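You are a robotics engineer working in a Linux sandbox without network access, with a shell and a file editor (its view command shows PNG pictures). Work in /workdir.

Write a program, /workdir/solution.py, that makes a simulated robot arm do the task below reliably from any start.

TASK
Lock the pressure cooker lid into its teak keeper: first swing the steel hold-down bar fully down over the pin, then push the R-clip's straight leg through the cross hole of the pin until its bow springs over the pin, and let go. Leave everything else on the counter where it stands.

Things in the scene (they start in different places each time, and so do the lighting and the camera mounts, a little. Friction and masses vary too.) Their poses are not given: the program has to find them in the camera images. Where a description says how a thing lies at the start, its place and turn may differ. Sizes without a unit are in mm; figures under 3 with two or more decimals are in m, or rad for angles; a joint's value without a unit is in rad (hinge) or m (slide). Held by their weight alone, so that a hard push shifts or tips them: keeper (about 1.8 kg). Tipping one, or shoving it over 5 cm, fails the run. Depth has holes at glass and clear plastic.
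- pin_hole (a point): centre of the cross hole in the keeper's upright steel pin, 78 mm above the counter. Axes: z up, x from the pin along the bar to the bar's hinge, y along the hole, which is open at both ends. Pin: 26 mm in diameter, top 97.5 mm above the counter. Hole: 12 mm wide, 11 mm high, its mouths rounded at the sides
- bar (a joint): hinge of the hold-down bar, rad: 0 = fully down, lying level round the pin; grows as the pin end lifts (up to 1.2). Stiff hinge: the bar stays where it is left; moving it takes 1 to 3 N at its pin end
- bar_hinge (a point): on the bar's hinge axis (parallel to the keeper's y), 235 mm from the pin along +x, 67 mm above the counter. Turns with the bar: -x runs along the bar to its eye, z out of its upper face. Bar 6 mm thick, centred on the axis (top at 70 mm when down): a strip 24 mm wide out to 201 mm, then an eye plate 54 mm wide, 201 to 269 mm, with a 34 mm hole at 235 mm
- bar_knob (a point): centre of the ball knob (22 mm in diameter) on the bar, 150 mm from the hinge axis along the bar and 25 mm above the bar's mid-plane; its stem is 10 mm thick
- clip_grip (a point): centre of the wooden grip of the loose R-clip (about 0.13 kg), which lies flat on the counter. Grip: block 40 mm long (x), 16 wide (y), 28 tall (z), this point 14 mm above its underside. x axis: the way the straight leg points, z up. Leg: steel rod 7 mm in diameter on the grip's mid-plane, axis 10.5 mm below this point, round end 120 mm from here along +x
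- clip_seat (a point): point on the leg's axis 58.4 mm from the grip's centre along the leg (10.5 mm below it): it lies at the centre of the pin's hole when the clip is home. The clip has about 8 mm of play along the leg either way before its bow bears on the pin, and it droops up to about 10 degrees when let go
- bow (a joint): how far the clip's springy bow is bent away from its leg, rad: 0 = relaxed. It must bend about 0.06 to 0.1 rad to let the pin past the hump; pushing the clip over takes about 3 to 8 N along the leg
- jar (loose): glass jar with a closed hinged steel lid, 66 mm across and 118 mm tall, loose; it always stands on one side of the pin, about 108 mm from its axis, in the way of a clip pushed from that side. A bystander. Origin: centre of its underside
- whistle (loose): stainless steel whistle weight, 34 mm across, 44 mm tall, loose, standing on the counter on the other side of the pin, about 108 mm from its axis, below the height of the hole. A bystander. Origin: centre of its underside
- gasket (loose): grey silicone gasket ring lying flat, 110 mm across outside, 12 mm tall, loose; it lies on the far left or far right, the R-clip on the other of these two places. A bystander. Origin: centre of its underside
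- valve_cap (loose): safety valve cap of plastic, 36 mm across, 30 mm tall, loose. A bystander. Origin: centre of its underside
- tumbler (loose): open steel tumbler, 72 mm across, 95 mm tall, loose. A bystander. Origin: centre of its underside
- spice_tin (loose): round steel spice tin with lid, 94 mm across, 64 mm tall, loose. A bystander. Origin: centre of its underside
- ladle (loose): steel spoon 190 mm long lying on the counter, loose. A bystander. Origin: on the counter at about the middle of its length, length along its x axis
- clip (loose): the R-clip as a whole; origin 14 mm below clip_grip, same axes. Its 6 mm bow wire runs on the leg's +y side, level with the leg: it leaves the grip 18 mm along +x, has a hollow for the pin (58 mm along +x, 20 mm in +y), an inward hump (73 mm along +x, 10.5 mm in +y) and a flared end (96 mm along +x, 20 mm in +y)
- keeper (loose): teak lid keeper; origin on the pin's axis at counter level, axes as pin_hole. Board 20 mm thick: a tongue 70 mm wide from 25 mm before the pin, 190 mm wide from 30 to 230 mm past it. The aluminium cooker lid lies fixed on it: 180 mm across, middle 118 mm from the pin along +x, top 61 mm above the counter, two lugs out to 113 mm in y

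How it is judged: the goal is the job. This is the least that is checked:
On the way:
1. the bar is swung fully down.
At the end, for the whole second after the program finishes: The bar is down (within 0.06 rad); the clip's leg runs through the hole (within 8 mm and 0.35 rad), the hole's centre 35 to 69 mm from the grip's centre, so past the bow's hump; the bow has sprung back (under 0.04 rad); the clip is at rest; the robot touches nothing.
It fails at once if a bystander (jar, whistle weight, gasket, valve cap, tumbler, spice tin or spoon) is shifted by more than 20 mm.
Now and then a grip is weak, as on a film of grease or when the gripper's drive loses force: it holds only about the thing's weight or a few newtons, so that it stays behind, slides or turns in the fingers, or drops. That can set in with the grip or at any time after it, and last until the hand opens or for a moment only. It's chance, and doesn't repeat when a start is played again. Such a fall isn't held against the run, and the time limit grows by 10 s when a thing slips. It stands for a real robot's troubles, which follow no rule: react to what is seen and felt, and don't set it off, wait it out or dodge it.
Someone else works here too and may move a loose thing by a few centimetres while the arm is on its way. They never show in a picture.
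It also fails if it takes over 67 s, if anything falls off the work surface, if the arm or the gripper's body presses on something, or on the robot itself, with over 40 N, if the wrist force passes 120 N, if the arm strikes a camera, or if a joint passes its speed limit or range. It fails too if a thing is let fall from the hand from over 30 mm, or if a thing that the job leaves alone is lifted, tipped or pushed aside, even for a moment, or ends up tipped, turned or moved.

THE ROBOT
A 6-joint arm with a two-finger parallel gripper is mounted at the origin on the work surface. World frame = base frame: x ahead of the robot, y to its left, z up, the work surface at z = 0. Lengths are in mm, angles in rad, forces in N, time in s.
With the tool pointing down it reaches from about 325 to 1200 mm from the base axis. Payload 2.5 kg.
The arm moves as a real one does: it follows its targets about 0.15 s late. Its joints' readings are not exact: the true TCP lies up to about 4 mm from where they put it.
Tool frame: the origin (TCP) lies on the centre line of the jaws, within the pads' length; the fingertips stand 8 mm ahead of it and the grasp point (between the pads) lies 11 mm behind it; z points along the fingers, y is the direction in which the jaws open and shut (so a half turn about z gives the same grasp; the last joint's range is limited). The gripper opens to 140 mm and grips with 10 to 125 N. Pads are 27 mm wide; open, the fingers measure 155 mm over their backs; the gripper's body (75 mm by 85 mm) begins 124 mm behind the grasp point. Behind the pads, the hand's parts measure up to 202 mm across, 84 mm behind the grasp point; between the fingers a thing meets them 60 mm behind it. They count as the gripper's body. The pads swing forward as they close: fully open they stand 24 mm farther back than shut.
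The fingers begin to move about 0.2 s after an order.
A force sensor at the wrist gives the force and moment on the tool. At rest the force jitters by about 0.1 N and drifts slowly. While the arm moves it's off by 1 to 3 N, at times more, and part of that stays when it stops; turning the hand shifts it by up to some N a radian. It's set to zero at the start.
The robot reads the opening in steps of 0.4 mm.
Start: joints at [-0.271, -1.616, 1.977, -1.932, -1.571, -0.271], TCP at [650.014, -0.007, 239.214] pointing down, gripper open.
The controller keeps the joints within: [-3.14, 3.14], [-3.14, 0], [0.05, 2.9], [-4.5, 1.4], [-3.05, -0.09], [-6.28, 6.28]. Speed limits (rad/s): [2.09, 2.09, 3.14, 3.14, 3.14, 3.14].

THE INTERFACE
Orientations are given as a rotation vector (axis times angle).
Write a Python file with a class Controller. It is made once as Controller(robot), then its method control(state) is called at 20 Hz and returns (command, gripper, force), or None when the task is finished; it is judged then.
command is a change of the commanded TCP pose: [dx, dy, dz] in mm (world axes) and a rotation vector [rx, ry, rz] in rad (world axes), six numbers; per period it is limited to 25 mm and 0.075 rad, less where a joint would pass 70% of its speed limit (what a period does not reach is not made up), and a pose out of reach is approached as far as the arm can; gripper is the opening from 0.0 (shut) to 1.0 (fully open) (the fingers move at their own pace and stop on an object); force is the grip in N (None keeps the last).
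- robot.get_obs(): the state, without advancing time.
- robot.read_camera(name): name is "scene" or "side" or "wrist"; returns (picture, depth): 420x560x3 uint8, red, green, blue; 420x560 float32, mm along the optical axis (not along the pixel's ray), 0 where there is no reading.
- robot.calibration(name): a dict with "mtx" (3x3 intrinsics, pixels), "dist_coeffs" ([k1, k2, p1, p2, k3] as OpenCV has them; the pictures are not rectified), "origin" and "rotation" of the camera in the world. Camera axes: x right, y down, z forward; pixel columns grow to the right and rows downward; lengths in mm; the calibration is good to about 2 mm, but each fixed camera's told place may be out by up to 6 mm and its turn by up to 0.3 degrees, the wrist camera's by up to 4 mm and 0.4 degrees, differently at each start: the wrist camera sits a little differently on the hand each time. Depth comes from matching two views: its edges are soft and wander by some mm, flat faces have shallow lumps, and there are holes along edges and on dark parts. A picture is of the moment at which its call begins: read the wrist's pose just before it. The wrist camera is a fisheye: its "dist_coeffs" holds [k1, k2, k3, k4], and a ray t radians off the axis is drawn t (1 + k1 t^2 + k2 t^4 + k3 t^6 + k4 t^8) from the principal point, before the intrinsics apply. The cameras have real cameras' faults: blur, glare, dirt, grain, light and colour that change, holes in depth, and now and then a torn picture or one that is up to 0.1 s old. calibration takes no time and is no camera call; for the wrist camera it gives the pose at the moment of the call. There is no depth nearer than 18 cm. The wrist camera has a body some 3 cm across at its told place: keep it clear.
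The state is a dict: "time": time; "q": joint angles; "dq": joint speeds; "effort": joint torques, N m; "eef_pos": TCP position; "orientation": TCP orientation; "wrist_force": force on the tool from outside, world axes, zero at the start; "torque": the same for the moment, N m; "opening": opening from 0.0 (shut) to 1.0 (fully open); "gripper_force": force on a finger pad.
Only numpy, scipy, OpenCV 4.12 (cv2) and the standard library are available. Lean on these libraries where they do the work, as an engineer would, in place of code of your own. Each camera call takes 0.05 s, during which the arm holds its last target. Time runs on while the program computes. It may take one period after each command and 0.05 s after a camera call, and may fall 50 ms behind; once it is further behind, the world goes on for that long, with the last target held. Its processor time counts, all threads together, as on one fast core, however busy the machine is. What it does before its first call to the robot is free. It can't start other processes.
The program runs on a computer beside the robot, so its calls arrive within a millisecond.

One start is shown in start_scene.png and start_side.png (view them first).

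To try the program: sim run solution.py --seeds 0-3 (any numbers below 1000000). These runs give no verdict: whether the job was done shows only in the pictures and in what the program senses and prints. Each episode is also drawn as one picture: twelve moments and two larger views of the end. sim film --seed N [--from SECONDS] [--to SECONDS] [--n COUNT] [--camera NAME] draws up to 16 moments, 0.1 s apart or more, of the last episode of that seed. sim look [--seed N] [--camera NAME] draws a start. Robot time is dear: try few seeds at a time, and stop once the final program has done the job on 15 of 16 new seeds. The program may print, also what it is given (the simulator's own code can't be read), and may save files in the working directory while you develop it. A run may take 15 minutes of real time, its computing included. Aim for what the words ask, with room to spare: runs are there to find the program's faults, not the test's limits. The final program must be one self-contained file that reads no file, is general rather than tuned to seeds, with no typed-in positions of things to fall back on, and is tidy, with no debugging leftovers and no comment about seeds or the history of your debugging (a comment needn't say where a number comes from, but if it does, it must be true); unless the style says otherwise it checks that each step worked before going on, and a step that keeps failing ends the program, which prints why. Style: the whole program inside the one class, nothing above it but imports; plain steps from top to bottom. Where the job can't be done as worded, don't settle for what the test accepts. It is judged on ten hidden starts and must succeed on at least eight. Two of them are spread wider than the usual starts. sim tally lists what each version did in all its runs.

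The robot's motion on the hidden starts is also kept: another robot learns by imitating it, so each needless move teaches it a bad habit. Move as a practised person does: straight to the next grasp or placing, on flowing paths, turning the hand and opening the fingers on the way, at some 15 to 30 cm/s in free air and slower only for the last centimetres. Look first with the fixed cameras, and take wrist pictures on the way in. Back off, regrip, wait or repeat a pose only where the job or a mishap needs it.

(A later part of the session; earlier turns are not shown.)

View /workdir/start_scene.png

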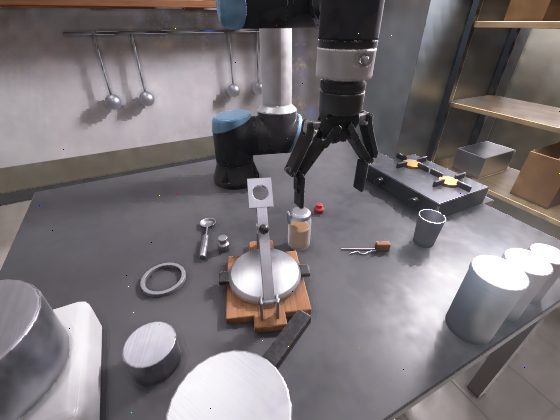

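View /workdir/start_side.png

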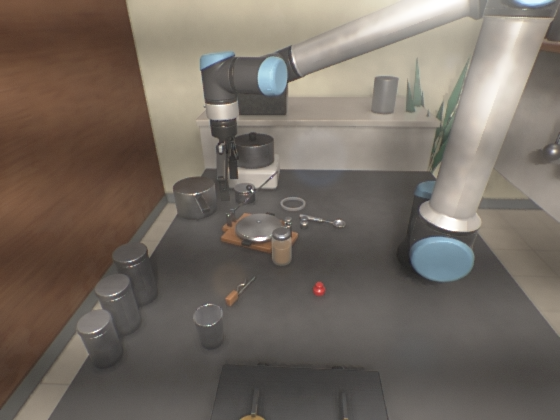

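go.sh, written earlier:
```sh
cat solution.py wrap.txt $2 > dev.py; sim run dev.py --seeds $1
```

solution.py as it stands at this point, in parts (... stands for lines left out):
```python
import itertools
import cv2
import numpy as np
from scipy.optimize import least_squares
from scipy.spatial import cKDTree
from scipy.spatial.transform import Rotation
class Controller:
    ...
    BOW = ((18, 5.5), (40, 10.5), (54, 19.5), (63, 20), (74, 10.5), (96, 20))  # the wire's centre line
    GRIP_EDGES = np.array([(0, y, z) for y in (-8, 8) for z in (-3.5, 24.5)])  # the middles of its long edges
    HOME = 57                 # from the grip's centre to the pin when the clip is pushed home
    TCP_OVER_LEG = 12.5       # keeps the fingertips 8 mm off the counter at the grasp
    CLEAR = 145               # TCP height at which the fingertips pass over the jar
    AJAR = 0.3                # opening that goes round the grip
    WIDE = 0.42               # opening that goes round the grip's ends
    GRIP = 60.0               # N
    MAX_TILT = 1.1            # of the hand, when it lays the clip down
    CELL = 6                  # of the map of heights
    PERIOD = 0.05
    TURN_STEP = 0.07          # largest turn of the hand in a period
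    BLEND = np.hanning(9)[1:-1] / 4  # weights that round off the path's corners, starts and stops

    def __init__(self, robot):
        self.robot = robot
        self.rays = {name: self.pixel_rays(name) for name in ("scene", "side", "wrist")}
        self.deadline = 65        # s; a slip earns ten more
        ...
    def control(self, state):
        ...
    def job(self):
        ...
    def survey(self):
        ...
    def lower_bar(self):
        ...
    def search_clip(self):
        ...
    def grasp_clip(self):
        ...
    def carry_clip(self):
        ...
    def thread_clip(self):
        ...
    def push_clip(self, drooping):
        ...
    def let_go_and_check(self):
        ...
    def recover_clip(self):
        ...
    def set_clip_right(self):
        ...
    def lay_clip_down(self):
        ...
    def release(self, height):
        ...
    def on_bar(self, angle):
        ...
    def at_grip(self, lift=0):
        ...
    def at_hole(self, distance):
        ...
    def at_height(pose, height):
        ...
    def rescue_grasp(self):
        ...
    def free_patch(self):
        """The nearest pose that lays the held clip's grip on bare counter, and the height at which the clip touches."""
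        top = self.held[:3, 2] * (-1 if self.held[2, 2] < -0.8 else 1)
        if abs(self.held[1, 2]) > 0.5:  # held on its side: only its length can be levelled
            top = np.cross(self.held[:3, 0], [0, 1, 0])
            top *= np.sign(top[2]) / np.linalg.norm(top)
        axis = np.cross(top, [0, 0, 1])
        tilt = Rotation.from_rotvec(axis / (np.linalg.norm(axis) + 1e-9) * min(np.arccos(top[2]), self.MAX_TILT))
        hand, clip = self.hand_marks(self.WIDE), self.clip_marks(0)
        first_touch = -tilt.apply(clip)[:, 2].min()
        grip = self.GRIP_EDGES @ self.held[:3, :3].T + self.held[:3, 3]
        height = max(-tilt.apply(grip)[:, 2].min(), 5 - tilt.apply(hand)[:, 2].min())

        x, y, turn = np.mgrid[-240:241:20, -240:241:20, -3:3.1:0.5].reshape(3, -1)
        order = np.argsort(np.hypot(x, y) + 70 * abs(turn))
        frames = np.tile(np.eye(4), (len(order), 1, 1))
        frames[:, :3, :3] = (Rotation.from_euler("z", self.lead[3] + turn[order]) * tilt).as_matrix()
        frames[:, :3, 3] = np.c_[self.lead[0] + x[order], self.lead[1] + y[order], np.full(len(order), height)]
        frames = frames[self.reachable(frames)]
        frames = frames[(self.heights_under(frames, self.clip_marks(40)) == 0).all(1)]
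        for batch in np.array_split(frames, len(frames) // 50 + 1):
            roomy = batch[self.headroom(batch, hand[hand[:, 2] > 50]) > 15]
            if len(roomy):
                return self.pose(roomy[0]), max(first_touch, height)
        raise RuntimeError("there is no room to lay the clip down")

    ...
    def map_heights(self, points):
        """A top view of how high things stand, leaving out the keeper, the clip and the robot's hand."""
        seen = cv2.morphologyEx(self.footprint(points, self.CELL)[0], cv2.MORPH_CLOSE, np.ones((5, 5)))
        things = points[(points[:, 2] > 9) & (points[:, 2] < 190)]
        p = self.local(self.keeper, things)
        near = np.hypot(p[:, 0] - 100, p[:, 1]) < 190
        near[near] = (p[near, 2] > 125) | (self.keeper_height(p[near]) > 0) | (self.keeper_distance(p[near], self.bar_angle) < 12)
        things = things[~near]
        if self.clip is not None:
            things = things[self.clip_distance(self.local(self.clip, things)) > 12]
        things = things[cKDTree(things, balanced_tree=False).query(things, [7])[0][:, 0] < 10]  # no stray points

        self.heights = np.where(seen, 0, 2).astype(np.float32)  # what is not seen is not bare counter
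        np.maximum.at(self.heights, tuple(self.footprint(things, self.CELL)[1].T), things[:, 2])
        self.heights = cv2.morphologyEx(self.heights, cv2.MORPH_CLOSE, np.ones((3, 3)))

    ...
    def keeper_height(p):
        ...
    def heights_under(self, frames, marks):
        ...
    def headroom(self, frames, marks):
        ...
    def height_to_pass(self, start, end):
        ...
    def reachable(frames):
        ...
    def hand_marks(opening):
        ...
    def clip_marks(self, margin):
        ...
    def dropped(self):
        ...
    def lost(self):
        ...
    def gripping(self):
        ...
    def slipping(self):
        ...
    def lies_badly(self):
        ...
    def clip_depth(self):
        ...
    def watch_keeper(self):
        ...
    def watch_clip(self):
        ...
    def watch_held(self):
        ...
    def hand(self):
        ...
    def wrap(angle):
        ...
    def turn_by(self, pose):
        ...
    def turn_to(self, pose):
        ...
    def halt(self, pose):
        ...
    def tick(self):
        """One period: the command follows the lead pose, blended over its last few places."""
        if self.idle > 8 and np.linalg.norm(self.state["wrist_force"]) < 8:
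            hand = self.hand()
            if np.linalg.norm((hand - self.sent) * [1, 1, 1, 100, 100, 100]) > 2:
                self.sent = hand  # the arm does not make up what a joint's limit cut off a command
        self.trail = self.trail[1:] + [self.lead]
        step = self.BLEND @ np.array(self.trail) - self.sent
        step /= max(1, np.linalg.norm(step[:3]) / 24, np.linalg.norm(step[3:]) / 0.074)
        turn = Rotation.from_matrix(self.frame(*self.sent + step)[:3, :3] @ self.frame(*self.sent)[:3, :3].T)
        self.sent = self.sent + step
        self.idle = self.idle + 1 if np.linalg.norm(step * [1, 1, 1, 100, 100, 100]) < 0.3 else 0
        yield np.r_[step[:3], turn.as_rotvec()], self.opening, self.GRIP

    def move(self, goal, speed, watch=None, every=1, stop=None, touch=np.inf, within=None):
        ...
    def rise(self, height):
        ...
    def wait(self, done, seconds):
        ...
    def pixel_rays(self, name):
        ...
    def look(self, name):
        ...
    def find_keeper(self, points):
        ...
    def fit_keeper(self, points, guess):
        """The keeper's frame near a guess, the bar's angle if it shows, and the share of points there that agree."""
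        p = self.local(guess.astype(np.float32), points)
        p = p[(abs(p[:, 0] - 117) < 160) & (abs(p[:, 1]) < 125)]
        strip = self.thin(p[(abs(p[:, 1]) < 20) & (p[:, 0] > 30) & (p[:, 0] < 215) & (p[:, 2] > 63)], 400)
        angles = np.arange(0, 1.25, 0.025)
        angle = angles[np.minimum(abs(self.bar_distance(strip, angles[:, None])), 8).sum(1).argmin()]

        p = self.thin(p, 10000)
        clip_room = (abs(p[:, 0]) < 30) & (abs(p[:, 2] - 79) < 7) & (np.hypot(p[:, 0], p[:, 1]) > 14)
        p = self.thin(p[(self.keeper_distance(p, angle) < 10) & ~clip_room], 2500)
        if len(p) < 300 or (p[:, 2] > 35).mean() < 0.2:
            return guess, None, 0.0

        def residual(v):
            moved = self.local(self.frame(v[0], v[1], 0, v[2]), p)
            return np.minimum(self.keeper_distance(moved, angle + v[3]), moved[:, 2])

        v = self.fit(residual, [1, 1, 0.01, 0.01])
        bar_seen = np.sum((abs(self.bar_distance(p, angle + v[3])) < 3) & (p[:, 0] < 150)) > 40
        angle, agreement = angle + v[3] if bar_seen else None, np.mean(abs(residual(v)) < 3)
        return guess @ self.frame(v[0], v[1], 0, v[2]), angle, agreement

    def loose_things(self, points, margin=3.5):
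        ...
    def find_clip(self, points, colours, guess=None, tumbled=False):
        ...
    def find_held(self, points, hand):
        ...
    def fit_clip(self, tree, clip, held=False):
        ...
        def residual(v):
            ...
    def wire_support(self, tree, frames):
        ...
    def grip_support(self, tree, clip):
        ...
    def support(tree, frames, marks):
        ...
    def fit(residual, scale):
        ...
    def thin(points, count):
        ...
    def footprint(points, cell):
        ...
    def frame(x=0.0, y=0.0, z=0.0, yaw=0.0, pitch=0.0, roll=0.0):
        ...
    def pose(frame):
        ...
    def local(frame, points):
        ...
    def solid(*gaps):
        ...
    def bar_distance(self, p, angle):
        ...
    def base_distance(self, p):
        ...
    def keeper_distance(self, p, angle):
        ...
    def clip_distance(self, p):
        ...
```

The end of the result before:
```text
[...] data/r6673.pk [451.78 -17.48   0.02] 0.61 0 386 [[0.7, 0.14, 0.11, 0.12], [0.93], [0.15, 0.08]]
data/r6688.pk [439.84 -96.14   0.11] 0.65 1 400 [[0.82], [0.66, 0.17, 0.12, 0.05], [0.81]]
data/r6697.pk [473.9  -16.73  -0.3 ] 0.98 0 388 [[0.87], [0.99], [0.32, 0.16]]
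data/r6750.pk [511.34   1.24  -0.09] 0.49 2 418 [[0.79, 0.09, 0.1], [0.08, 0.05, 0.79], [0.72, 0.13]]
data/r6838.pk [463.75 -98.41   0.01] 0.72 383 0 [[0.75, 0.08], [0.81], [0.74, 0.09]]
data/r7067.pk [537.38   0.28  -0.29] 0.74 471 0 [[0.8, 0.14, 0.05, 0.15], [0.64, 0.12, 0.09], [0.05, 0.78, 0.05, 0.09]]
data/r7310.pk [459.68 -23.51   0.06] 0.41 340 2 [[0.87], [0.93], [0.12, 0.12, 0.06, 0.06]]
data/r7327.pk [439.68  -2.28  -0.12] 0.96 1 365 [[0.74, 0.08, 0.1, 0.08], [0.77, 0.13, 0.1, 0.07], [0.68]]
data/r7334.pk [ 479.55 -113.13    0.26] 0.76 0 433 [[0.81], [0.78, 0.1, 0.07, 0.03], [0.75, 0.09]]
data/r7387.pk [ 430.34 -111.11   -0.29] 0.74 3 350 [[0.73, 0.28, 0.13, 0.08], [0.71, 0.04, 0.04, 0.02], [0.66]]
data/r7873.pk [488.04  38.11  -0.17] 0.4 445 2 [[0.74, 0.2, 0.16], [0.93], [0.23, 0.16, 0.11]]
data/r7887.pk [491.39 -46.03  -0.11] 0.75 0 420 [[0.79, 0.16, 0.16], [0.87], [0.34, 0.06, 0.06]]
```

```bash
cd /workdir; cat > top.txt <<'E'

_B2=Controller
class Controller(_B2):
    def job(s):
        for p in ((650,-120,239),(500,-90,200)):
            yield from s.move(lambda: np.r_[p,0,0,0.],200,within=1)
        yield from s.wait(lambda:False,0.3)
        yield from super().job()
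E
bash go.sh 26 top.txt; sim film --seed 26 --from 2.5 --to 8 --camera side; bash go.sh 20 drop.txt; bash go.sh 30-33 drop.txt; sim tally | tail -4
```

```text
seed 26: stopped at 0.20 s: the program stopped with an error, or used up its computing time (0.2 s, 0.05 s of it while the program computed)
  peaks (forces smoothed over 0.04 s; joint_speed as a share of its limit): {'wrist_N': 0.35, 'joint_speed': 0.01}
  printed:
    Traceback (most recent call last):
      File "/workdir/dev.py", line 897, in control
        if len(s.log)==3: print('tag %d'%(s.robot.frames[0][1]['origin'][0]*100%100000))
                                          ~~~~~~~~~~~~~~^^^
    IndexError: list index out of range
1 run
picture: /workdir/pics/part_3_26.png
seed 20: stopped at 67.00 s: out of time (67.0 s, 5.67 s of it while the program computed)
  peaks (forces smoothed over 0.04 s; joint_speed as a share of its limit): {'wrist_N': 24.45, 'joint_speed': 0.54}; upsets: ['clip was moved 26 mm at 4.8 s']
  printed:
    tag 6673
    TEST loosen at 9.57 [ 378.252 -135.373  160.159]
    The clip has slipped.
    The clip cannot be used as it lies.
    The clip cannot be used as it lies.
    The clip cannot be used as it lies.
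    The clip cannot be used as it lies.
    The clip cannot be used as it lies.
    The clip cannot be used as it lies.
    The clip cannot be used as it lies.
seed 20 drawn, picture: /workdir/pics/film_60_20.png
1 run
seed 30: ran (32.25 s, 0.7 s of it while the program computed)
  peaks (forces smoothed over 0.04 s; joint_speed as a share of its limit): {'wrist_N': 21.73, 'joint_speed': 0.46}
  printed:
    tag 5354
    TEST loosen at 9.92 [525.275 214.446 161.369]
    The clip has slipped.
    The clip cannot be used as it lies.
    The bar is down and the clip is home.
    tag 5354 t 30.9 lower@0.1 grasp@4.3 carry@8.6 recover@10.2 lay@10.4 search@11.0 set@11.0 lay@15.4 grasp@20.2 carry@23.9 thread@27.9 push@28.7 let@29.9 depth 59.01823509530982 bar -0.002 pics 42 weak ticks 0
seed 31: ran (31.05 s, 1.55 s of it while the program computed)
  peaks (forces smoothed over 0.04 s; joint_speed as a share of its limit): {'wrist_N': 24.91, 'joint_speed': 0.46}; upsets: ['clip was moved 18 mm at 2.8 s']
  printed:
    tag 6094
    TEST loosen at 9.77 [551.581 188.745 102.363]
    The clip has slipped.
    The clip cannot be used as it lies.
    The bar is down and the clip is home.
    tag 6094 t 29.7 lower@0.1 grasp@3.8 carry@7.9 recover@10.0 lay@10.2 search@10.9 set@10.9 lay@16.3 grasp@21.3 carry@24.9 thread@26.8 push@27.5 let@28.8 depth 58.311412891431736 bar -0.001 pics 39 weak ticks 0
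seed 32: ran (35.69 s, 2.19 s of it while the program computed)
  peaks (forces smoothed over 0.04 s; joint_speed as a share of its limit): {'wrist_N': 27.93, 'joint_speed': 0.7}
  printed:
    tag 8324
    TEST loosen at 9.79 [ 449.905 -112.627  104.515]
    The clip has slipped.
    The clip cannot be used as it lies.
    The bar is down and the clip is home.
    tag 8324 t 34.3 lower@0.1 grasp@3.9 carry@7.9 recover@10.0 lay@10.3 search@11.0 set@13.9 lay@18.1 grasp@25.8 carry@29.4 thread@31.4 push@32.1 let@33.4 depth 58.6560354805513 bar -0.001 pics 43 weak ticks 0
seed 33: ran (13.52 s, 0.27 s of it while the program computed)
  peaks (forces smoothed over 0.04 s; joint_speed as a share of its limit): {'wrist_N': 23.84, 'joint_speed': 0.44}; upsets: ['clip was moved 18 mm at 4.6 s']
  printed:
    tag 7071
    The bar is down and the clip is home.
    tag 7071 t 12.2 lower@0.1 grasp@3.9 carry@7.0 thread@9.2 push@10.0 let@11.2 depth 58.76062300244346 bar -0.001 pics 22 weak ticks 0
seed 30 drawn, picture: /workdir/pics/film_64_30.png
seed 31 drawn, picture: /workdir/pics/film_64_31.png
seed 32 drawn, picture: /workdir/pics/film_64_32.png
seed 33 drawn, picture: /workdir/pics/film_64_33.png
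4 run
version 9, dev.py: 6 runs, on seeds 0-5; peak wrist force 29 N, highest fall 40 mm, largest shift of a thing to be left alone 6 mm
version 10, dev.py: 1 runs, on seeds 26; peak wrist force 0 N, highest fall 0 mm, largest shift of a thing to be left alone 0 mm
version 11, dev.py: 5 runs, on seeds 20,30-33; peak wrist force 28 N, highest fall 129 mm, largest shift of a thing to be left alone 2 mm
The program as it stands hasn't run.
```

```bash
cd /workdir; grep -E 'room|pass|>>' data/r6673.txt; grep -E 'room|pass|>>' data/r8324.txt;  sed -i "s/if len(s.log)==3: print/if len(s.log)==3 and s.robot.frames: print/" wrap.txt; bash go.sh 26 top.txt; sim film --seed 26 --from 2.5 --to 8 --camera side
```

```text
0.07 >> lower_bar
3.92 room [8.] [ 345.704 -353.77     2.403    0.266   -0.009    0.004] False
3.92 >> grasp_clip
7.53 >> carry_clip
7.53 pass [ 326.314 -339.454   16.       0.262    0.       0.   ] [453.576 156.285  95.1    -1.561   0.003  -0.   ] 160.2619569527098
9.82 >> recover_clip
10.03 >> lay_clip_down
10.03 pass [399.367 -49.515 160.262  -0.797   0.002   0.   ] [339.367 -29.515  13.462  -2.797   0.     -0.   ] 157.2589257086885
10.78 >> search_clip
10.78 room [-62.] [396.087 -22.789  11.469   2.387  -0.191  -1.569] True
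10.78 >> set_clip_right
14.80 >> lay_clip_down
14.80 pass [363.279   7.754  14.064  -0.763   0.192   0.   ] [343.279 -12.246  13.001  -1.763  -0.      0.   ] 150.45170838355506
19.50 >> search_clip
19.50 room [8.] [334.268 -59.606  11.54    1.402  -0.191  -1.575] True
19.50 >> set_clip_right
23.45 >> lay_clip_down
23.45 pass [341.822 -15.657  14.052  -1.744   0.191   0.   ] [341.822 -15.657  13.     -1.744  -0.      0.   ] 80.37797955610503
26.63 >> search_clip
26.63 room [8.] [334.085 -62.865  11.308   1.419  -0.192  -1.57 ] True
26.63 >> set_clip_right
30.86 >> lay_clip_down
30.86 pass [340.851 -18.07   14.104  -1.727   0.19    0.   ] [340.851 -18.07   13.     -1.727  -0.      0.   ] 80.27633857480237
34.06 >> search_clip
34.06 room [8.] [334.666 -65.712  11.421   1.445  -0.191  -1.575] True
34.06 >> set_clip_right
38.08 >> lay_clip_down
38.08 pass [324.082 -64.125  12.465  -1.703   0.187   0.   ] [324.082 -64.125  13.     -1.703  -0.      0.   ] 78.26690344565984
41.15 >> search_clip
43.77 room [8.] [334.521 -68.236  11.617   1.461  -0.19   -1.573] True
43.77 >> set_clip_right
47.44 >> lay_clip_down
47.44 pass [323.152 -67.615  12.509  -1.698   0.191   0.   ] [323.152 -67.615  13.     -1.698  -0.      0.   ] 78.6391339787312
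50.50 >> search_clip
53.27 room [8.] [331.562 -71.783  11.634   1.442  -0.187  -1.592] True
53.27 >> set_clip_right
57.09 >> lay_clip_down
57.09 pass [337.829 -26.944  14.05   -1.687   0.19   -0.   ] [337.829 -26.944  13.     -1.687  -0.      0.   ] 80.34666513506798
60.27 >> search_clip
60.27 room [8.] [332.756 -74.576  11.529   1.477  -0.19   -1.583] True
60.27 >> set_clip_right
64.24 >> lay_clip_down
64.24 pass [322.116 -73.584  12.501  -1.669   0.19   -0.   ] [342.116 -53.584  13.001  -1.669  -0.      0.   ] 78.55584249240223
0.05 >> lower_bar
3.94 room [8.] [ 487.852 -351.28     3.08     2.39     0.005    0.016] False
3.94 >> grasp_clip
7.94 >> carry_clip
7.94 pass [ 490.89  -356.148   16.       2.395    0.       0.   ] [438.063 -53.054  92.536   1.435   0.004  -0.003] 87.43860700141121
10.04 >> recover_clip
10.29 >> lay_clip_down
10.29 pass [438.535 -46.25   95.132   1.447  -0.003  -0.001] [338.535 -46.25   75.947   1.447   0.024   0.024] 145.39619277823772
10.97 >> search_clip
13.92 room [8.] [431.126 -39.282   8.743   1.25    0.047   1.576] True
13.92 >> set_clip_right
18.13 >> lay_clip_down
18.13 pass [453.242 -46.753  11.767   2.822   0.      0.046] [ 533.242 -166.753   28.398    2.322    1.1      0.   ] 135.94841815602211
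25.79 room [8.] [ 537.054 -160.373    3.267    0.764   -0.       0.006] False
25.79 >> grasp_clip
29.39 >> carry_clip
29.39 pass [ 536.591 -158.617   16.       0.763    0.       0.   ] [435.527 -48.736  91.078   1.435  -0.004  -0.001] 86.82808569573564
31.39 >> thread_clip
32.14 >> push_clip False
33.39 >> let_go_and_check
seed 26: ran (19.95 s, 0.3 s of it while the program computed)
  peaks (forces smoothed over 0.04 s; joint_speed as a share of its limit): {'wrist_N': 25.83, 'joint_speed': 0.43}
  printed:
    The bar is down and the clip is home.
    tag 6511 t 18.6 lower@2.7 grasp@8.2 carry@11.8 thread@15.6 push@16.4 let@17.6 depth 58.800134907836664 bar -0.001 pics 25 weak ticks 0
seed 26 drawn, picture: /workdir/pics/film_65_26.png
1 run
picture: /workdir/pics/part_4_26.png
```

View /workdir/pics/part_4_26.png

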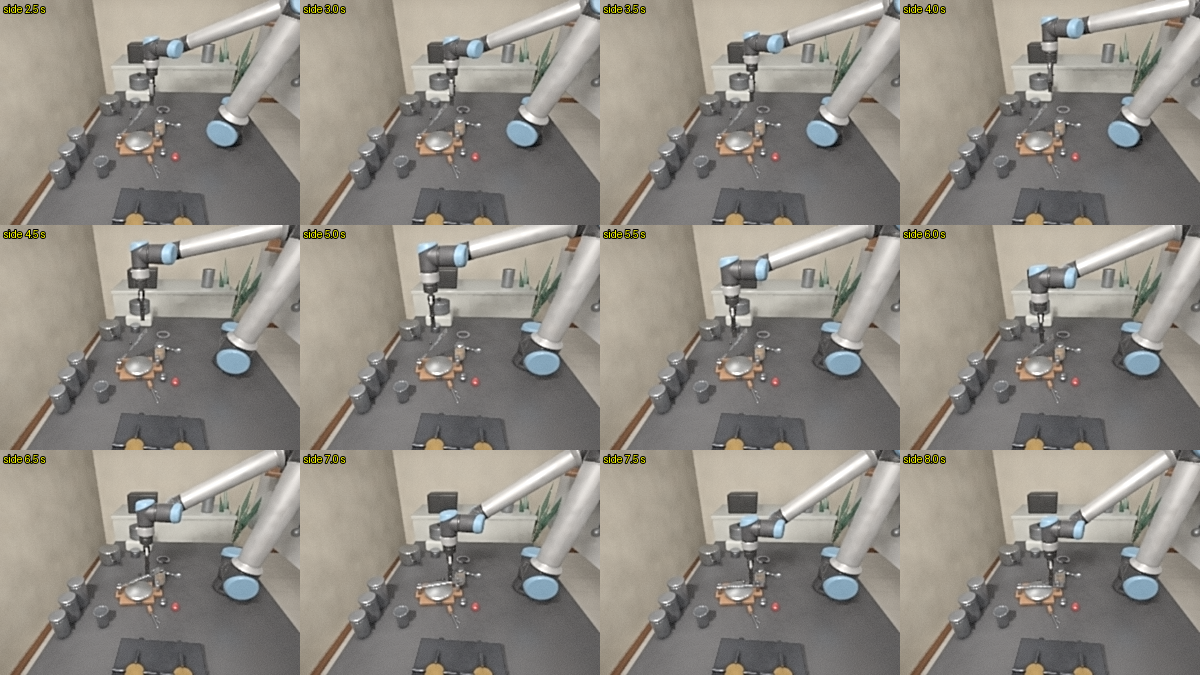

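```bash
cd /workdir; python3 - <<'E'
s=open('solution.py').read()
def rep(a,b,n=1):
    global s
    assert s.count(a)>=1,a
    s=s.replace(a,b)
rep("np.mgrid[-240:241:20, -240:241:20, -3:3.1:0.5]","np.mgrid[-300:301:25, -300:301:25, -3:3.1:0.5]")
rep('''        frames = frames[self.reachable(frames)]
        frames = frames[(self.heights_under''','''        reach = np.hypot(*(frames @ self.held[:, 3])[:, :2].T)  # the next grasp must be in easy reach too
        frames = frames[self.reachable(frames) & (abs(reach - 600) < 190)]
        frames = frames[(self.heights_under''')
rep('''        near[near] = (p[near, 2] > 125) | (self.keeper_height(p[near]) > 0) | (self.keeper_distance(p[near], self.bar_angle) < 12)
''','''        p = p[near]
        near[near] = (p[:, 2] > 125) | (self.keeper_height(p) > 0) | (self.keeper_distance(p, self.bar_angle) < 12)
''')
rep("[1, 1, 1, 100, 100, 100]","self.LEVERS")
rep("    PERIOD = 0.05\n","    LEVERS = np.array([1, 1, 1, 100, 100, 100])  # weigh a pose's turns against its shifts\n    PERIOD = 0.05\n")
rep('''        angle, agreement = angle + v[3] if bar_seen else None, np.mean(abs(residual(v)) < 3)
        return guess @ self.frame(v[0], v[1], 0, v[2]), angle, agreement''','''        agreement = np.mean(abs(residual(v)) < 3)
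        return guess @ self.frame(v[0], v[1], 0, v[2]), (angle + v[3] if bar_seen else None), agreement''')
open('solution.py','w').write(s)
E
sed -n 290,600p solution.py; awk 'length>120{print FILENAME":"FNR": "length}' solution.py; bash go.sh 20 drop.txt
```

```text
        self.opening = np.clip(self.state["opening"] + 0.16, self.AJAR, self.WIDE)
        yield from self.wait(lambda: self.state["opening"] > self.opening - 0.05, 0.8)
        yield from self.rise(height)
        upright = self.lead * [1, 1, 1, 1, 0, 0]
        yield from self.move(lambda: upright, 150, within=4)
        for _ in range(2):
            self.watch_clip()
            if not self.misses:
                return
        self.clip = None

    # ------------------------------------------------------- poses for the hand

    def on_bar(self, angle):
        """The fingertips' edge on the bar's upper face between knob and eye, with the bar at this angle."""
        x = 235 - 203 * np.cos(angle) + 3 * np.sin(angle) + 13.5
        z = 67 + 203 * np.sin(angle) + 3 * np.cos(angle) + 8
        place = self.keeper @ [x, 0, 0, 1]
        return np.r_[place[:2], z, self.pose(self.keeper)[3], 0, 0]

    def at_grip(self, lift=0):
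        """The fingers round the clip's grip, or this much above."""
        x, y, z, _ = self.clip @ [0, 0, 10.5, 1]
        return np.r_[x, y, max(z + 2, 3.5 + self.TCP_OVER_LEG) + lift, self.pose(self.clip)[3], 0, 0]

    def at_hole(self, distance):
        """The held clip's leg on the hole's axis, its grip's centre this far from the pin."""
        roll = np.pi * (self.held[2, 2] < 0)
        clip = self.frame(0, -self.jar_side * distance, 78, self.jar_side * np.pi / 2, 0, roll)
        return self.pose(self.counter @ self.keeper @ clip @ np.linalg.inv(self.held))

    @staticmethod
    def at_height(pose, height):
        return np.r_[pose[:2], height, pose[3:]]

    def rescue_grasp(self):
        """The best pose, and its opening, that has room to take the clip however it lies.

        Held by the grip's ends, the clip can be rolled upright by tilting the hand. Held across its
        grip or its wires, it can at least be moved into the open.
        """
        along, top = self.clip[:3, 0], self.clip[:3, 2]
        aside = np.cross(along, [0, 0, 1])
        aside *= np.copysign(1 / np.linalg.norm(aside), top @ aside)
        up = np.cross(aside, along)
        up *= np.sign(up[2])
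        roll = np.arccos(np.clip(top @ up, -1, 1))
        underside = self.clip[2, 3] + (self.GRIP_EDGES @ self.clip[2, :3]).min()
        ends = self.clip[:3, 3] + 22 * aside * (roll > 0.5)  # beside the leg, or else above it
        ends[2] = underside + (3 if roll > 0.5 else 12)

        tilts = sorted((0, 0.25, -0.25, 0.45, -0.45), key=lambda tilt: abs(tilt - max(0, roll - self.MAX_TILT - 0.6)))
        ways = [(ends, along, aside, tilt, self.WIDE) for tilt in tilts if roll < 2.6]
        for spot in ((0, 0, 10.5, 1), (45, 6, 0, 1), (80, 6, 0, 1)):
            ways += [((self.clip @ spot)[:3] - [0, 0, 8], aside, along, tilt, 0.33) for tilt in (0, 0.3, -0.3, 0.55, -0.55)]
        for tips, jaws, lean, tilt, opening in ways:
            back = up * np.cos(tilt) + lean * np.sin(tilt)
            place = tips + [0, 0, 8 * np.cos(tilt) + 14 * abs(np.sin(tilt))]
            frames = np.tile(np.eye(4), (2, 1, 1))
            frames[:, :3] = [np.c_[np.cross(y, back), y, back, place] for y in (jaws, -jaws)]
            lift = np.maximum(0, 2 - self.headroom(frames, self.hand_marks(opening)))
            frames[:, 2, 3] += lift
            frames = frames[(lift < 5) & self.reachable(frames)]
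            if len(frames):
                return min(map(self.pose, frames), key=self.turn_to), opening
        raise RuntimeError("the clip lies where the hand has no room to take it")

    def free_patch(self):
        """The nearest pose that lays the held clip's grip on bare counter, and the height at which the clip touches."""
        top = self.held[:3, 2] * (-1 if self.held[2, 2] < -0.8 else 1)
        if abs(self.held[1, 2]) > 0.5:  # held on its side: only its length can be levelled
            top = np.cross(self.held[:3, 0], [0, 1, 0])
            top *= np.sign(top[2]) / np.linalg.norm(top)
        axis = np.cross(top, [0, 0, 1])
        tilt = Rotation.from_rotvec(axis / (np.linalg.norm(axis) + 1e-9) * min(np.arccos(top[2]), self.MAX_TILT))
        hand, clip = self.hand_marks(self.WIDE), self.clip_marks(0)
        first_touch = -tilt.apply(clip)[:, 2].min()
        grip = self.GRIP_EDGES @ self.held[:3, :3].T + self.held[:3, 3]
        height = max(-tilt.apply(grip)[:, 2].min(), 5 - tilt.apply(hand)[:, 2].min())

        x, y, turn = np.mgrid[-300:301:25, -300:301:25, -3:3.1:0.5].reshape(3, -1)
        order = np.argsort(np.hypot(x, y) + 70 * abs(turn))
        frames = np.tile(np.eye(4), (len(order), 1, 1))
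        frames[:, :3, :3] = (Rotation.from_euler("z", self.lead[3] + turn[order]) * tilt).as_matrix()
        frames[:, :3, 3] = np.c_[self.lead[0] + x[order], self.lead[1] + y[order], np.full(len(order), height)]
        reach = np.hypot(*(frames @ self.held[:, 3])[:, :2].T)  # the next grasp must be in easy reach too
        frames = frames[self.reachable(frames) & (abs(reach - 600) < 190)]
        frames = frames[(self.heights_under(frames, self.clip_marks(40)) == 0).all(1)]
        for batch in np.array_split(frames, len(frames) // 50 + 1):
            roomy = batch[self.headroom(batch, hand[hand[:, 2] > 50]) > 15]
            if len(roomy):
                return self.pose(roomy[0]), max(first_touch, height)
        raise RuntimeError("there is no room to lay the clip down")

    # ------------------------------------------------------------ room to move

    def map_heights(self, points):
        """A top view of how high things stand, leaving out the keeper, the clip and the robot's hand."""
        seen = cv2.morphologyEx(self.footprint(points, self.CELL)[0], cv2.MORPH_CLOSE, np.ones((5, 5)))
        things = points[(points[:, 2] > 9) & (points[:, 2] < 190)]
        p = self.local(self.keeper, things)
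        near = np.hypot(p[:, 0] - 100, p[:, 1]) < 190
        p = p[near]
        near[near] = (p[:, 2] > 125) | (self.keeper_height(p) > 0) | (self.keeper_distance(p, self.bar_angle) < 12)
        things = things[~near]
        if self.clip is not None:
            things = things[self.clip_distance(self.local(self.clip, things)) > 12]
        things = things[cKDTree(things, balanced_tree=False).query(things, [7])[0][:, 0] < 10]  # no stray points

        self.heights = np.where(seen, 0, 2).astype(np.float32)  # what is not seen is not bare counter
        np.maximum.at(self.heights, tuple(self.footprint(things, self.CELL)[1].T), things[:, 2])
        self.heights = cv2.morphologyEx(self.heights, cv2.MORPH_CLOSE, np.ones((3, 3)))

    @staticmethod
    def keeper_height(p):
        """How high the keeper stands at points in its frame, with the bar down."""
        x, y = p[..., 0], abs(p[..., 1])
        radius = np.hypot(x - 118, y)
        parts = [(np.hypot(x - 85, y) < 14, 103),                                    # knob
                 (np.hypot(x, y) < 16, 98),                                          # pin
                 ((abs(x - 235) < 18) & (y < 28), 80),                               # hinge
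                 ((abs(x) < 36) & (y < 29) | (abs(x - 118) < 118) & (y < 14), 70),   # bar
                 (radius < 92, np.interp(radius, [18, 50, 90], [56, 53, 40])),       # lid
                 ((abs(x - 118) < 20) & (y < 115), 36),                              # lugs
                 ((abs(x - 130) < 102) & (y < 97) | (abs(x - 117) < 145) & (y < 37), 20)]  # board
        return np.select(*zip(*parts))

    def heights_under(self, frames, marks):
        """How high things stand under each mark of the hand, for each of its frames."""
        spots = marks @ frames[:, :3, :3].transpose(0, 2, 1) + frames[:, None, :3, 3]
        cells = ((spots[..., :2] + 1200) / self.CELL).astype(int).clip(0, len(self.heights) - 1)
        return np.maximum(self.heights[cells[..., 0], cells[..., 1]], self.keeper_height(self.local(self.keeper, spots)))

    def headroom(self, frames, marks):
        """For each frame of the hand, the least height of its marks over what stands there."""
        z = marks @ frames[:, 2, :3].T + frames[:, 2, 3]
        return (z.T - self.heights_under(frames, marks)).min(1)

    def height_to_pass(self, start, end):
        """The TCP height at which hand and held clip clear everything between two poses."""
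        gap = end - start
        gap[3] = self.turn_by(end)
        frames = np.array([self.frame(*self.at_height(start + gap * s, 0)) for s in np.linspace(0, 1, 30)])
        return 22 - self.headroom(frames, np.vstack([self.hand_marks(self.AJAR), self.clip_marks(25)])).min()

    @staticmethod
    def reachable(frames):
        """Which hand frames keep the fingers and the wrist at an easy distance ahead of the base."""
        tcp, wrist = frames[:, :2, 3], frames[:, :2, 3] + 340 * frames[:, :2, 2]
        return (tcp[:, 0] > 250) & (abs(np.hypot(*tcp.T) - 600) < 270) & (abs(np.hypot(*wrist.T) - 700) < 370)

    @staticmethod
    def hand_marks(opening):
        """Points on the fingers, their links, the body and the camera, in the hand's frame."""
        gap = 70 * opening
        fingers = [(x, side * y, z) for x in (-14, 0, 14) for side in (-1, 1) for y in (gap, gap + 9) for z in (-8, 35)]
        links = [(x, y * (gap + width), z) for z, width in ((60, 24), (80, 29), (105, 32), (135, 36))
                 for x in (-20, 0, 20) for y in np.linspace(-1, 1, 7)]
        body = [(x, y, z) for z in range(135, 420, 35) for x in (-48, 0, 48) for y in (-48, 0, 48)]
        return np.array(fingers + links + body + [(96, 13, 200)])

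    def clip_marks(self, margin):
        """Points on the held clip and this far round it, in the hand's frame."""
        length = np.linspace(-20 - margin, 120 + margin, 18)
        flat = [(x, y, -3.5) for x in length for y in np.linspace(-8 - margin, 23 + margin, 8)]
        upright = [(x, 0, z) for x in length for z in np.linspace(-margin, 24.5 + margin, 7)]
        marks = flat + upright if margin and abs(self.held[2, 1]) > 0.5 else flat
        return np.vstack([marks, self.GRIP_EDGES]) @ self.held[:3, :3].T + self.held[:3, 3]

    # ------------------------------------------------------------------- checks

    def dropped(self):
        return self.state["opening"] < 0.012

    def lost(self):
        return self.misses > 2

    def gripping(self):
        return 0.05 < self.state["opening"] < 0.14 and self.state["gripper_force"] > self.GRIP / 2

    def slipping(self):
        """True if the grip has gone weak, or the clip has turned or slid by more than the hand can make up."""
        shift = np.linalg.norm((self.held - self.grasped)[:3, 3])
        turn = abs(self.held[2, 0] - self.grasped[2, 0])
        return not self.gripping() or self.lost() or shift > 12 or turn > 0.25

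    def lies_badly(self):
        """True if the loose clip is on its side or aslant, or leaves the hand no room."""
        room = self.headroom(self.frame(*self.at_grip())[None], self.hand_marks(self.AJAR))[0]
        return abs(self.clip[2, 1]) > 0.4 or abs(self.clip[2, 0]) > 0.35 or room < -2

    def clip_depth(self):
        """How far the grip's centre is from the pin if the leg runs through the hole, else None."""
        if self.clip is None:
            return None
        x, y, z = self.local(self.clip, (self.keeper @ [0, 0, 78, 1])[:3])
        return x if 20 < x < 115 and np.hypot(y, z) < 6 else None

    def watch_keeper(self):
        """Take a wrist picture and bring the keeper up to date; gives what look() gives."""
        points, colours, counter = self.look("wrist")
        keeper, angle, agreement = self.fit_keeper(points, self.keeper)
        if 0 < agreement < 0.86:
            nearby = points[np.hypot(*(points[:, :2] - (self.keeper @ [118, 0, 0, 1])[:2]).T) < 230]
            keeper, angle, agreement = self.fit_keeper(nearby, self.find_keeper(nearby))
        self.sighting = None
        if agreement >= 0.86:
            # A late picture from a moving camera shows the keeper shifted, so a jump must be seen twice.
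            self.sighting, self.bar_angle = keeper, self.bar_angle if angle is None else angle
            pin, last = (counter @ keeper)[:3, 3], (self.counter @ self.keeper)[:3, 3]
            jump = min(np.linalg.norm(pin - known) for known in (last, self.doubted) if known is not None)
            if jump < 4 or abs(self.state["dq"]).max() < 0.01:
                self.keeper, self.counter, self.doubted = keeper, counter, None
            else:
                self.doubted = pin
        return points, colours, counter

    def watch_clip(self):
        """Bring the loose clip up to date from a wrist picture."""
        points, colours, counter = self.watch_keeper()
        clip = self.find_clip(points, colours, self.clip)
        self.misses = self.misses + 1 if clip is None else 0
        if clip is not None:
            self.clip = clip

    def watch_held(self):
        """Bring the held clip up to date from a wrist picture, and see how well its tip is aimed."""
        hand = self.frame(*self.hand())
        points, _, counter = self.watch_keeper()
        held = self.find_held(points, np.linalg.inv(counter) @ hand)
        self.misses = self.misses + 1 if held is None else 0
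        self.aim_error = np.inf
        if held is not None:
            self.held = held
            if self.sighting is self.keeper:
                x, _, z = self.local(counter @ self.keeper, (hand @ held @ [120, 0, 0, 1])[:3])
                self.aim_error = np.hypot(x, z - 78)

    # ------------------------------------------------------------------ motion

    def hand(self):
        """The hand's measured pose, its yaw counted on through whole turns."""
        state = self.robot.get_obs()
        frame = np.eye(4)
        frame[:3, :3] = Rotation.from_rotvec(state["orientation"]).as_matrix() * [1, -1, -1]
        frame[:3, 3] = state["eef_pos"]
        pose = self.pose(frame)
        pose[3] = self.sent[3] + self.wrap(pose[3] - self.sent[3])
        return pose

    @staticmethod
    def wrap(angle):
        return (angle + np.pi) % (2 * np.pi) - np.pi

    def turn_by(self, pose):
        """The yaw from the lead to a pose: the short way, unless that takes the last joint near its limit."""
        turn = self.wrap(pose[3] - self.lead[3])
        last_joint = np.arctan2(pose[1], pose[0]) - np.arcsin(174 / np.hypot(pose[0], pose[1])) - self.lead[3] - turn
        return turn + 2 * np.pi * np.sign(last_joint) * (abs(last_joint) > 6.0)

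    def turn_to(self, pose):
        return abs(self.turn_by(pose))

    def halt(self, pose):
        """Drop what is left of the path and hold the hand at this pose."""
        self.lead = pose
        self.trail = [pose] * len(self.BLEND)

    def tick(self):
        """One period: the command follows the lead pose, blended over its last few places."""
        if self.idle > 8 and np.linalg.norm(self.state["wrist_force"]) < 8:
            hand = self.hand()
            if np.linalg.norm((hand - self.sent) * self.LEVERS) > 2:
                self.sent = hand  # the arm does not make up what a joint's limit cut off a command
        self.trail = self.trail[1:] + [self.lead]
        step = self.BLEND @ np.array(self.trail) - self.sent
        step /= max(1, np.linalg.norm(step[:3]) / 24, np.linalg.norm(step[3:]) / 0.074)
        turn = Rotation.from_matrix(self.frame(*self.sent + step)[:3, :3] @ self.frame(*self.sent)[:3, :3].T)
        self.sent = self.sent + step
        self.idle = self.idle + 1 if np.linalg.norm(step * self.LEVERS) < 0.3 else 0
        yield np.r_[step[:3], turn.as_rotvec()], self.opening, self.GRIP

    def move(self, goal, speed, watch=None, every=1, stop=None, touch=np.inf, within=None):
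        """Run the lead pose straight to goal(), calling watch() every few periods.

        The hand is still under way on return, so that one move flows into the next, unless it is to
        arrive within some distance. Gives True if it was halted instead: by stop(), or by the wrist
        force changing by more than touch.
        """
        force, waited = self.state["wrist_force"], 0
        for count in itertools.count(1):
            if np.linalg.norm(self.state["wrist_force"] - force) > touch:
                self.halt(self.hand())
                return True
            if watch and count % every == 0:
                watch()
            if stop and stop():
                self.halt(self.sent)
                return True
            target = goal()
            gap = target - self.lead
            gap[3] = self.turn_by(target)
            turn_step = self.TURN_STEP * max(0.4, np.cos(np.hypot(*self.lead[4:])))
            periods = max(np.linalg.norm(gap[:3]) / (speed * self.PERIOD), np.linalg.norm(gap[3:]) / turn_step, 1)
            self.lead = self.lead + gap / periods
            yield from self.tick()
            if periods == 1:
                waited += 1
                if within is None or waited > 30:
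                    return False
                if np.linalg.norm((self.hand() - self.lead) * self.LEVERS) < within:
solution.py:344: 124
solution.py:421: 121
seed 20: stopped at 26.86 s: the arm or the gripper's body pressed on something with over 40 N (gripper body on jar_c2) (26.86 s, 0.81 s of it while the program computed)
  peaks (forces smoothed over 0.04 s; joint_speed as a share of its limit): {'wrist_N': 43.26, 'joint_speed': 0.59}; upsets: ['clip was moved 26 mm at 4.8 s']
  printed:
    tag 6673
    TEST loosen at 9.46 [ 378.179 -135.197  159.538]
    The clip has slipped.
    The clip cannot be used as it lies.
    The clip cannot be used as it lies.
seed 20 drawn, picture: /workdir/pics/film_66_20.png
1 run
```

```bash
cd /workdir; grep -E 'room|pass|>>' data/r6673.txt; tail -5 data/r6673.txt; sim film --seed 20 --from 23.5 --to 27 --camera scene --n 8
```

View /workdir/pics/film_66_20.png

```text
0.06 >> lower_bar
3.91 room [8.] [ 346.722 -353.985    2.25     0.267   -0.008   -0.004] False
3.91 >> grasp_clip
7.41 >> carry_clip
7.41 pass [ 326.165 -339.265   16.       0.257    0.       0.   ] [453.493 156.273  95.112  -1.561   0.002  -0.   ] 159.64058182477058
9.71 >> recover_clip
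9.91 >> lay_clip_down
9.91 pass [399.364 -49.363 159.641  -0.799   0.002   0.   ] [ 349.364 -249.363   13.409   -0.799   -0.001   -0.   ] 156.61685603469425
10.60 >> search_clip
10.60 room [6.] [394.986 -50.18   19.774   2.518   0.004  -2.154] True
10.60 >> set_clip_right
14.15 >> lay_clip_down
14.15 pass [360.366 -21.391  14.53   -0.627   0.002   0.   ] [ 310.366 -221.391   15.081   -0.627   -0.       0.   ] 176.08957510342407
19.77 room [8.] [ 346.692 -247.777   11.454    2.515   -0.192   -1.568] True
19.77 >> set_clip_right
24.42 >> lay_clip_down
24.42 pass [ 335.362 -266.744   17.227   -2.196    0.      -0.193] [ 335.362 -266.744   29.312   -1.697   -1.1      0.   ] 95.11145328470951
19.77 >> set_clip_right
21.77   K [455.072 -18.425   0.011] 9.000 0.00
21.77      fit False [ 348.245 -248.911   11.412    2.516   -0.193   -1.579] 0.90
24.42 >> lay_clip_down
24.42 pass [ 335.362 -266.744   17.227   -2.196    0.      -0.193] [ 335.362 -266.744   29.312   -1.697   -1.1      0.   ] 95.11145328470951
picture: /workdir/pics/part_5_20.png
```

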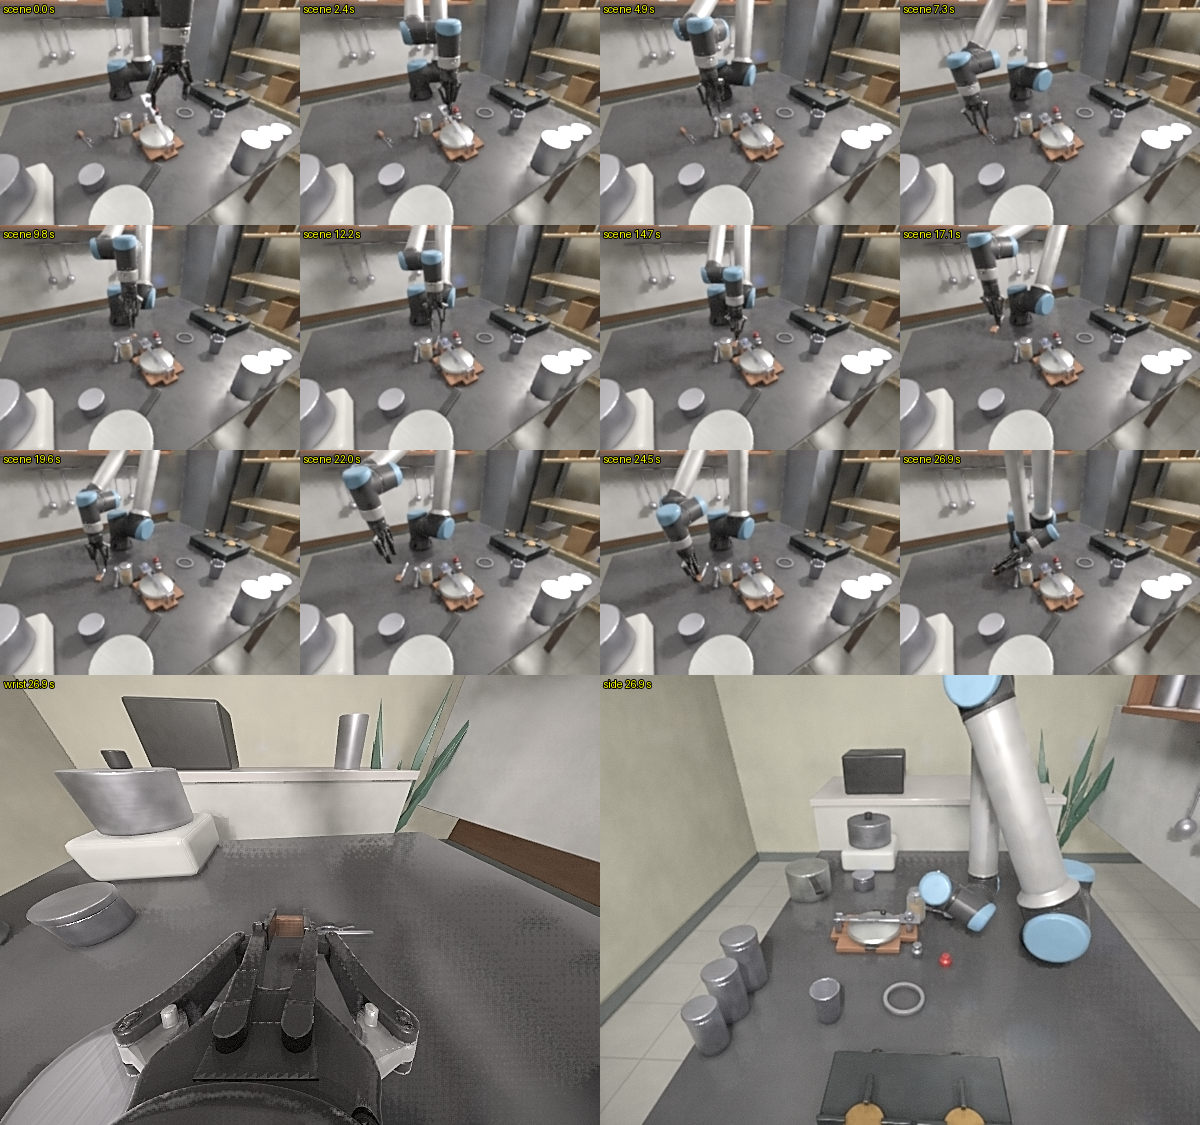

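```bash
cd /workdir; python3 - <<'E'
s=open('solution.py').read()
def rep(a,b,n=1):
    global s
    assert s.count(a)>=1,a
    s=s.replace(a,b)
def section(start,end,new):
    global s
    i=s.index(start); j=s.index(end,i); s=s[:i]+new+s[j:]
section("    @staticmethod\n    def reachable","    def clip_marks",'''    @staticmethod
    def reachable(frames, nearest):
        """Which hand frames keep the fingers and the wrist ahead of the base, in reach and no nearer than this."""
        tcp, wrist = frames[:, :2, 3], frames[:, :2, 3] + 340 * frames[:, :2, 2]
        near, far = np.sort([np.hypot(*tcp.T), np.hypot(*wrist.T)], axis=0)
        return (tcp[:, 0] > 250) & (near > nearest) & (far < 1000)

    @staticmethod
    def hand_marks(opening, margin=0):
        """Points on the fingers, and on or this far beside the links, the body and the camera, in the hand's frame."""
        gap = 70 * opening
        fingers = [(x, y, z) for x in (-14, 0, 14) for y in (-gap - 9, -gap, gap, gap + 9) for z in (-8, 35)]
        widths = ((60, 24), (80, 29), (105, 32), (135, 38), (160, 44), (180, 44))
        links = [(x, y * (gap + width + margin), z) for z, width in widths
                 for x in (-20, 0, 20) for y in np.linspace(-1, 1, 9)]
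        body = [(x, y * (48 + margin), z) for z in range(135, 420, 25)
                for x in (-48, 0, 48) for y in np.linspace(-1, 1, 5)]
        camera = [(96, 13 + y, z) for y in (-15 - margin, 0, 15 + margin) for z in (200, 232)]
        return np.array(fingers + links + body + camera)

''')
rep("self.reachable(frames)]\n            if len","self.reachable(frames, 330)]\n            if len")
rep("self.reachable(frames) & (abs(reach - 600) < 190)","self.reachable(frames, 420) & (abs(reach - 600) < 190)")
rep("hand, clip = self.hand_marks(self.WIDE), self.clip_marks(0)","hand, clip = self.hand_marks(self.WIDE, 30), self.clip_marks(0)")
rep("5 - tilt.apply(hand)[:, 2].min())","5 - tilt.apply(hand[hand[:, 2] < 50])[:, 2].min())")
rep("self.headroom(batch, hand[hand[:, 2] > 50]) > 15","self.headroom(batch, hand[hand[:, 2] > 50]) > 20")
rep("np.vstack([self.hand_marks(self.AJAR), self.clip_marks(25)])).min()","marks).min()")
rep("        return 22 - self.headroom","        marks = np.vstack([self.hand_marks(self.AJAR, 25), self.clip_marks(25)])\n        return 22 - self.headroom")
rep('''            ways += [((self.clip @ spot)[:3] - [0, 0, 8], aside, along, tilt, 0.33) for tilt in (0, 0.3, -0.3, 0.55, -0.55)]''','''            tips = (self.clip @ spot)[:3] - [0, 0, 8]
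            ways += [(tips, aside, along, tilt, 0.33) for tilt in (0, 0.3, -0.3, 0.55, -0.55)]''')
rep('''        return np.maximum(self.heights[cells[..., 0], cells[..., 1]], self.keeper_height(self.local(self.keeper, spots)))''','''        things = self.heights[cells[..., 0], cells[..., 1]]
        return np.maximum(things, self.keeper_height(self.local(self.keeper, spots)))''')
open('solution.py','w').write(s)
E
awk 'length>120{print FILENAME":"FNR": "length}' solution.py; bash go.sh 20 drop.txt; bash go.sh 24-25 drop.txt;  bash go.sh 34-35 drop.txt; sim tally | tail -3
```

```text
seed 20: ran (43.59 s, 1.54 s of it while the program computed)
  peaks (forces smoothed over 0.04 s; joint_speed as a share of its limit): {'wrist_N': 24.45, 'joint_speed': 0.49}; upsets: ['clip was moved 26 mm at 4.8 s']
  printed:
    tag 6673
    TEST loosen at 9.57 [ 378.252 -135.373  160.159]
    The clip has slipped.
    The clip cannot be used as it lies.
    The clip cannot be used as it lies.
    The bar is down and the clip is home.
    tag 6673 t 42.2 lower@0.1 grasp@3.9 carry@7.5 recover@9.8 lay@10.0 search@10.7 set@10.7 lay@14.7 search@21.1 set@21.1 lay@26.2 grasp@31.3 carry@34.9 thread@39.2 push@40.0 let@41.2 depth 58.7350457213453 bar -0.001 pics 48 weak ticks 0
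seed 20 drawn, picture: /workdir/pics/film_67_20.png
1 run
seed 24: ran (33.45 s, 0.8 s of it while the program computed)
  peaks (forces smoothed over 0.04 s; joint_speed as a share of its limit): {'wrist_N': 27.74, 'joint_speed': 0.56}; upsets: ['clip was moved 35 mm at 5.1 s']
  printed:
    tag 6838
    TEST loosen at 9.69 [550.656 167.289 160.262]
    The clip has slipped.
    The clip cannot be used as it lies.
    The bar is down and the clip is home.
    tag 6838 t 32.0 lower@0.1 grasp@3.9 carry@7.8 recover@9.9 lay@10.2 search@10.9 set@10.9 lay@15.2 grasp@21.8 carry@25.4 thread@29.1 push@29.9 let@31.1 depth 57.70728006730881 bar -0.002 pics 43 weak ticks 0
seed 25: ran (12.71 s, 0.41 s of it while the program computed)
  peaks (forces smoothed over 0.04 s; joint_speed as a share of its limit): {'wrist_N': 30.42, 'joint_speed': 0.51}
  printed:
    tag 6197
    TEST loosen at 10.07 [442.042 136.099 160.622]
    The clip has slipped.
    The clip cannot be used as it lies.
    Gave up: the clip lies where the hand has no room to take it.
    tag 6197 t 11.2 lower@0.1 grasp@3.7 carry@7.8 recover@10.3 lay@10.5 search@11.2 set@11.2 depth None bar -0.001 pics 23 weak ticks 0
seed 24 drawn, picture: /workdir/pics/film_69_24.png
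seed 25 drawn, picture: /workdir/pics/film_69_25.png
2 run
seed 34: ran (41.76 s, 0.81 s of it while the program computed)
  peaks (forces smoothed over 0.04 s; joint_speed as a share of its limit): {'wrist_N': 31.58, 'joint_speed': 0.5}
  printed:
    tag 5115
    TEST loosen at 9.66 [ 520.037 -188.086  159.974]
    The clip has slipped.
    The clip cannot be used as it lies.
    The clip cannot be used as it lies.
    The bar is down and the clip is home.
    tag 5115 t 40.4 lower@0.1 grasp@4.0 carry@8.2 recover@9.9 lay@10.1 search@10.8 set@10.8 lay@14.4 set@19.4 lay@24.1 grasp@29.8 carry@33.5 thread@37.5 push@38.2 let@39.5 depth 58.57098851226541 bar -0.001 pics 49 weak ticks 0
seed 35: ran (61.59 s, 3.29 s of it while the program computed)
  peaks (forces smoothed over 0.04 s; joint_speed as a share of its limit): {'wrist_N': 36.77, 'joint_speed': 0.57}; upsets: ['clip was moved 22 mm at 1.3 s']
  printed:
    tag 7200
    TEST loosen at 7.53 [506.664 149.917  97.879]
    The clip has slipped.
    The clip cannot be used as it lies.
    The clip is not home yet.
    The clip cannot be used as it lies.
    The clip cannot be used as it lies.
    The bar is down and the clip is home.
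    tag 7200 t 60.2 lower@0.1 grasp@3.7 carry@6.7 recover@7.8 lay@8.0 search@8.7 set@8.7 lay@13.5 grasp@18.3 carry@21.9 thread@24.9 push@25.6 let@26.9 search@27.8 set@30.2 lay@35.1 search@40.7 set@40.7 lay@45.8 grasp@50.9 carry@54.4 thread@57.1 push@58.0 let@59.2 depth 57.34113101134277 bar -0.001 pics 66 weak ticks 0
seed 34 drawn, picture: /workdir/pics/film_71_34.png
seed 35 drawn, picture: /workdir/pics/film_71_35.png
2 run
version 13, dev.py: 1 runs, on seeds 20; peak wrist force 43 N, highest fall 65 mm, largest shift of a thing to be left alone 2 mm
version 14, dev.py: 5 runs, on seeds 20,24-25,34-35; peak wrist force 37 N, highest fall 61 mm, largest shift of a thing to be left alone 35 mm
The program as it stands hasn't run.
```

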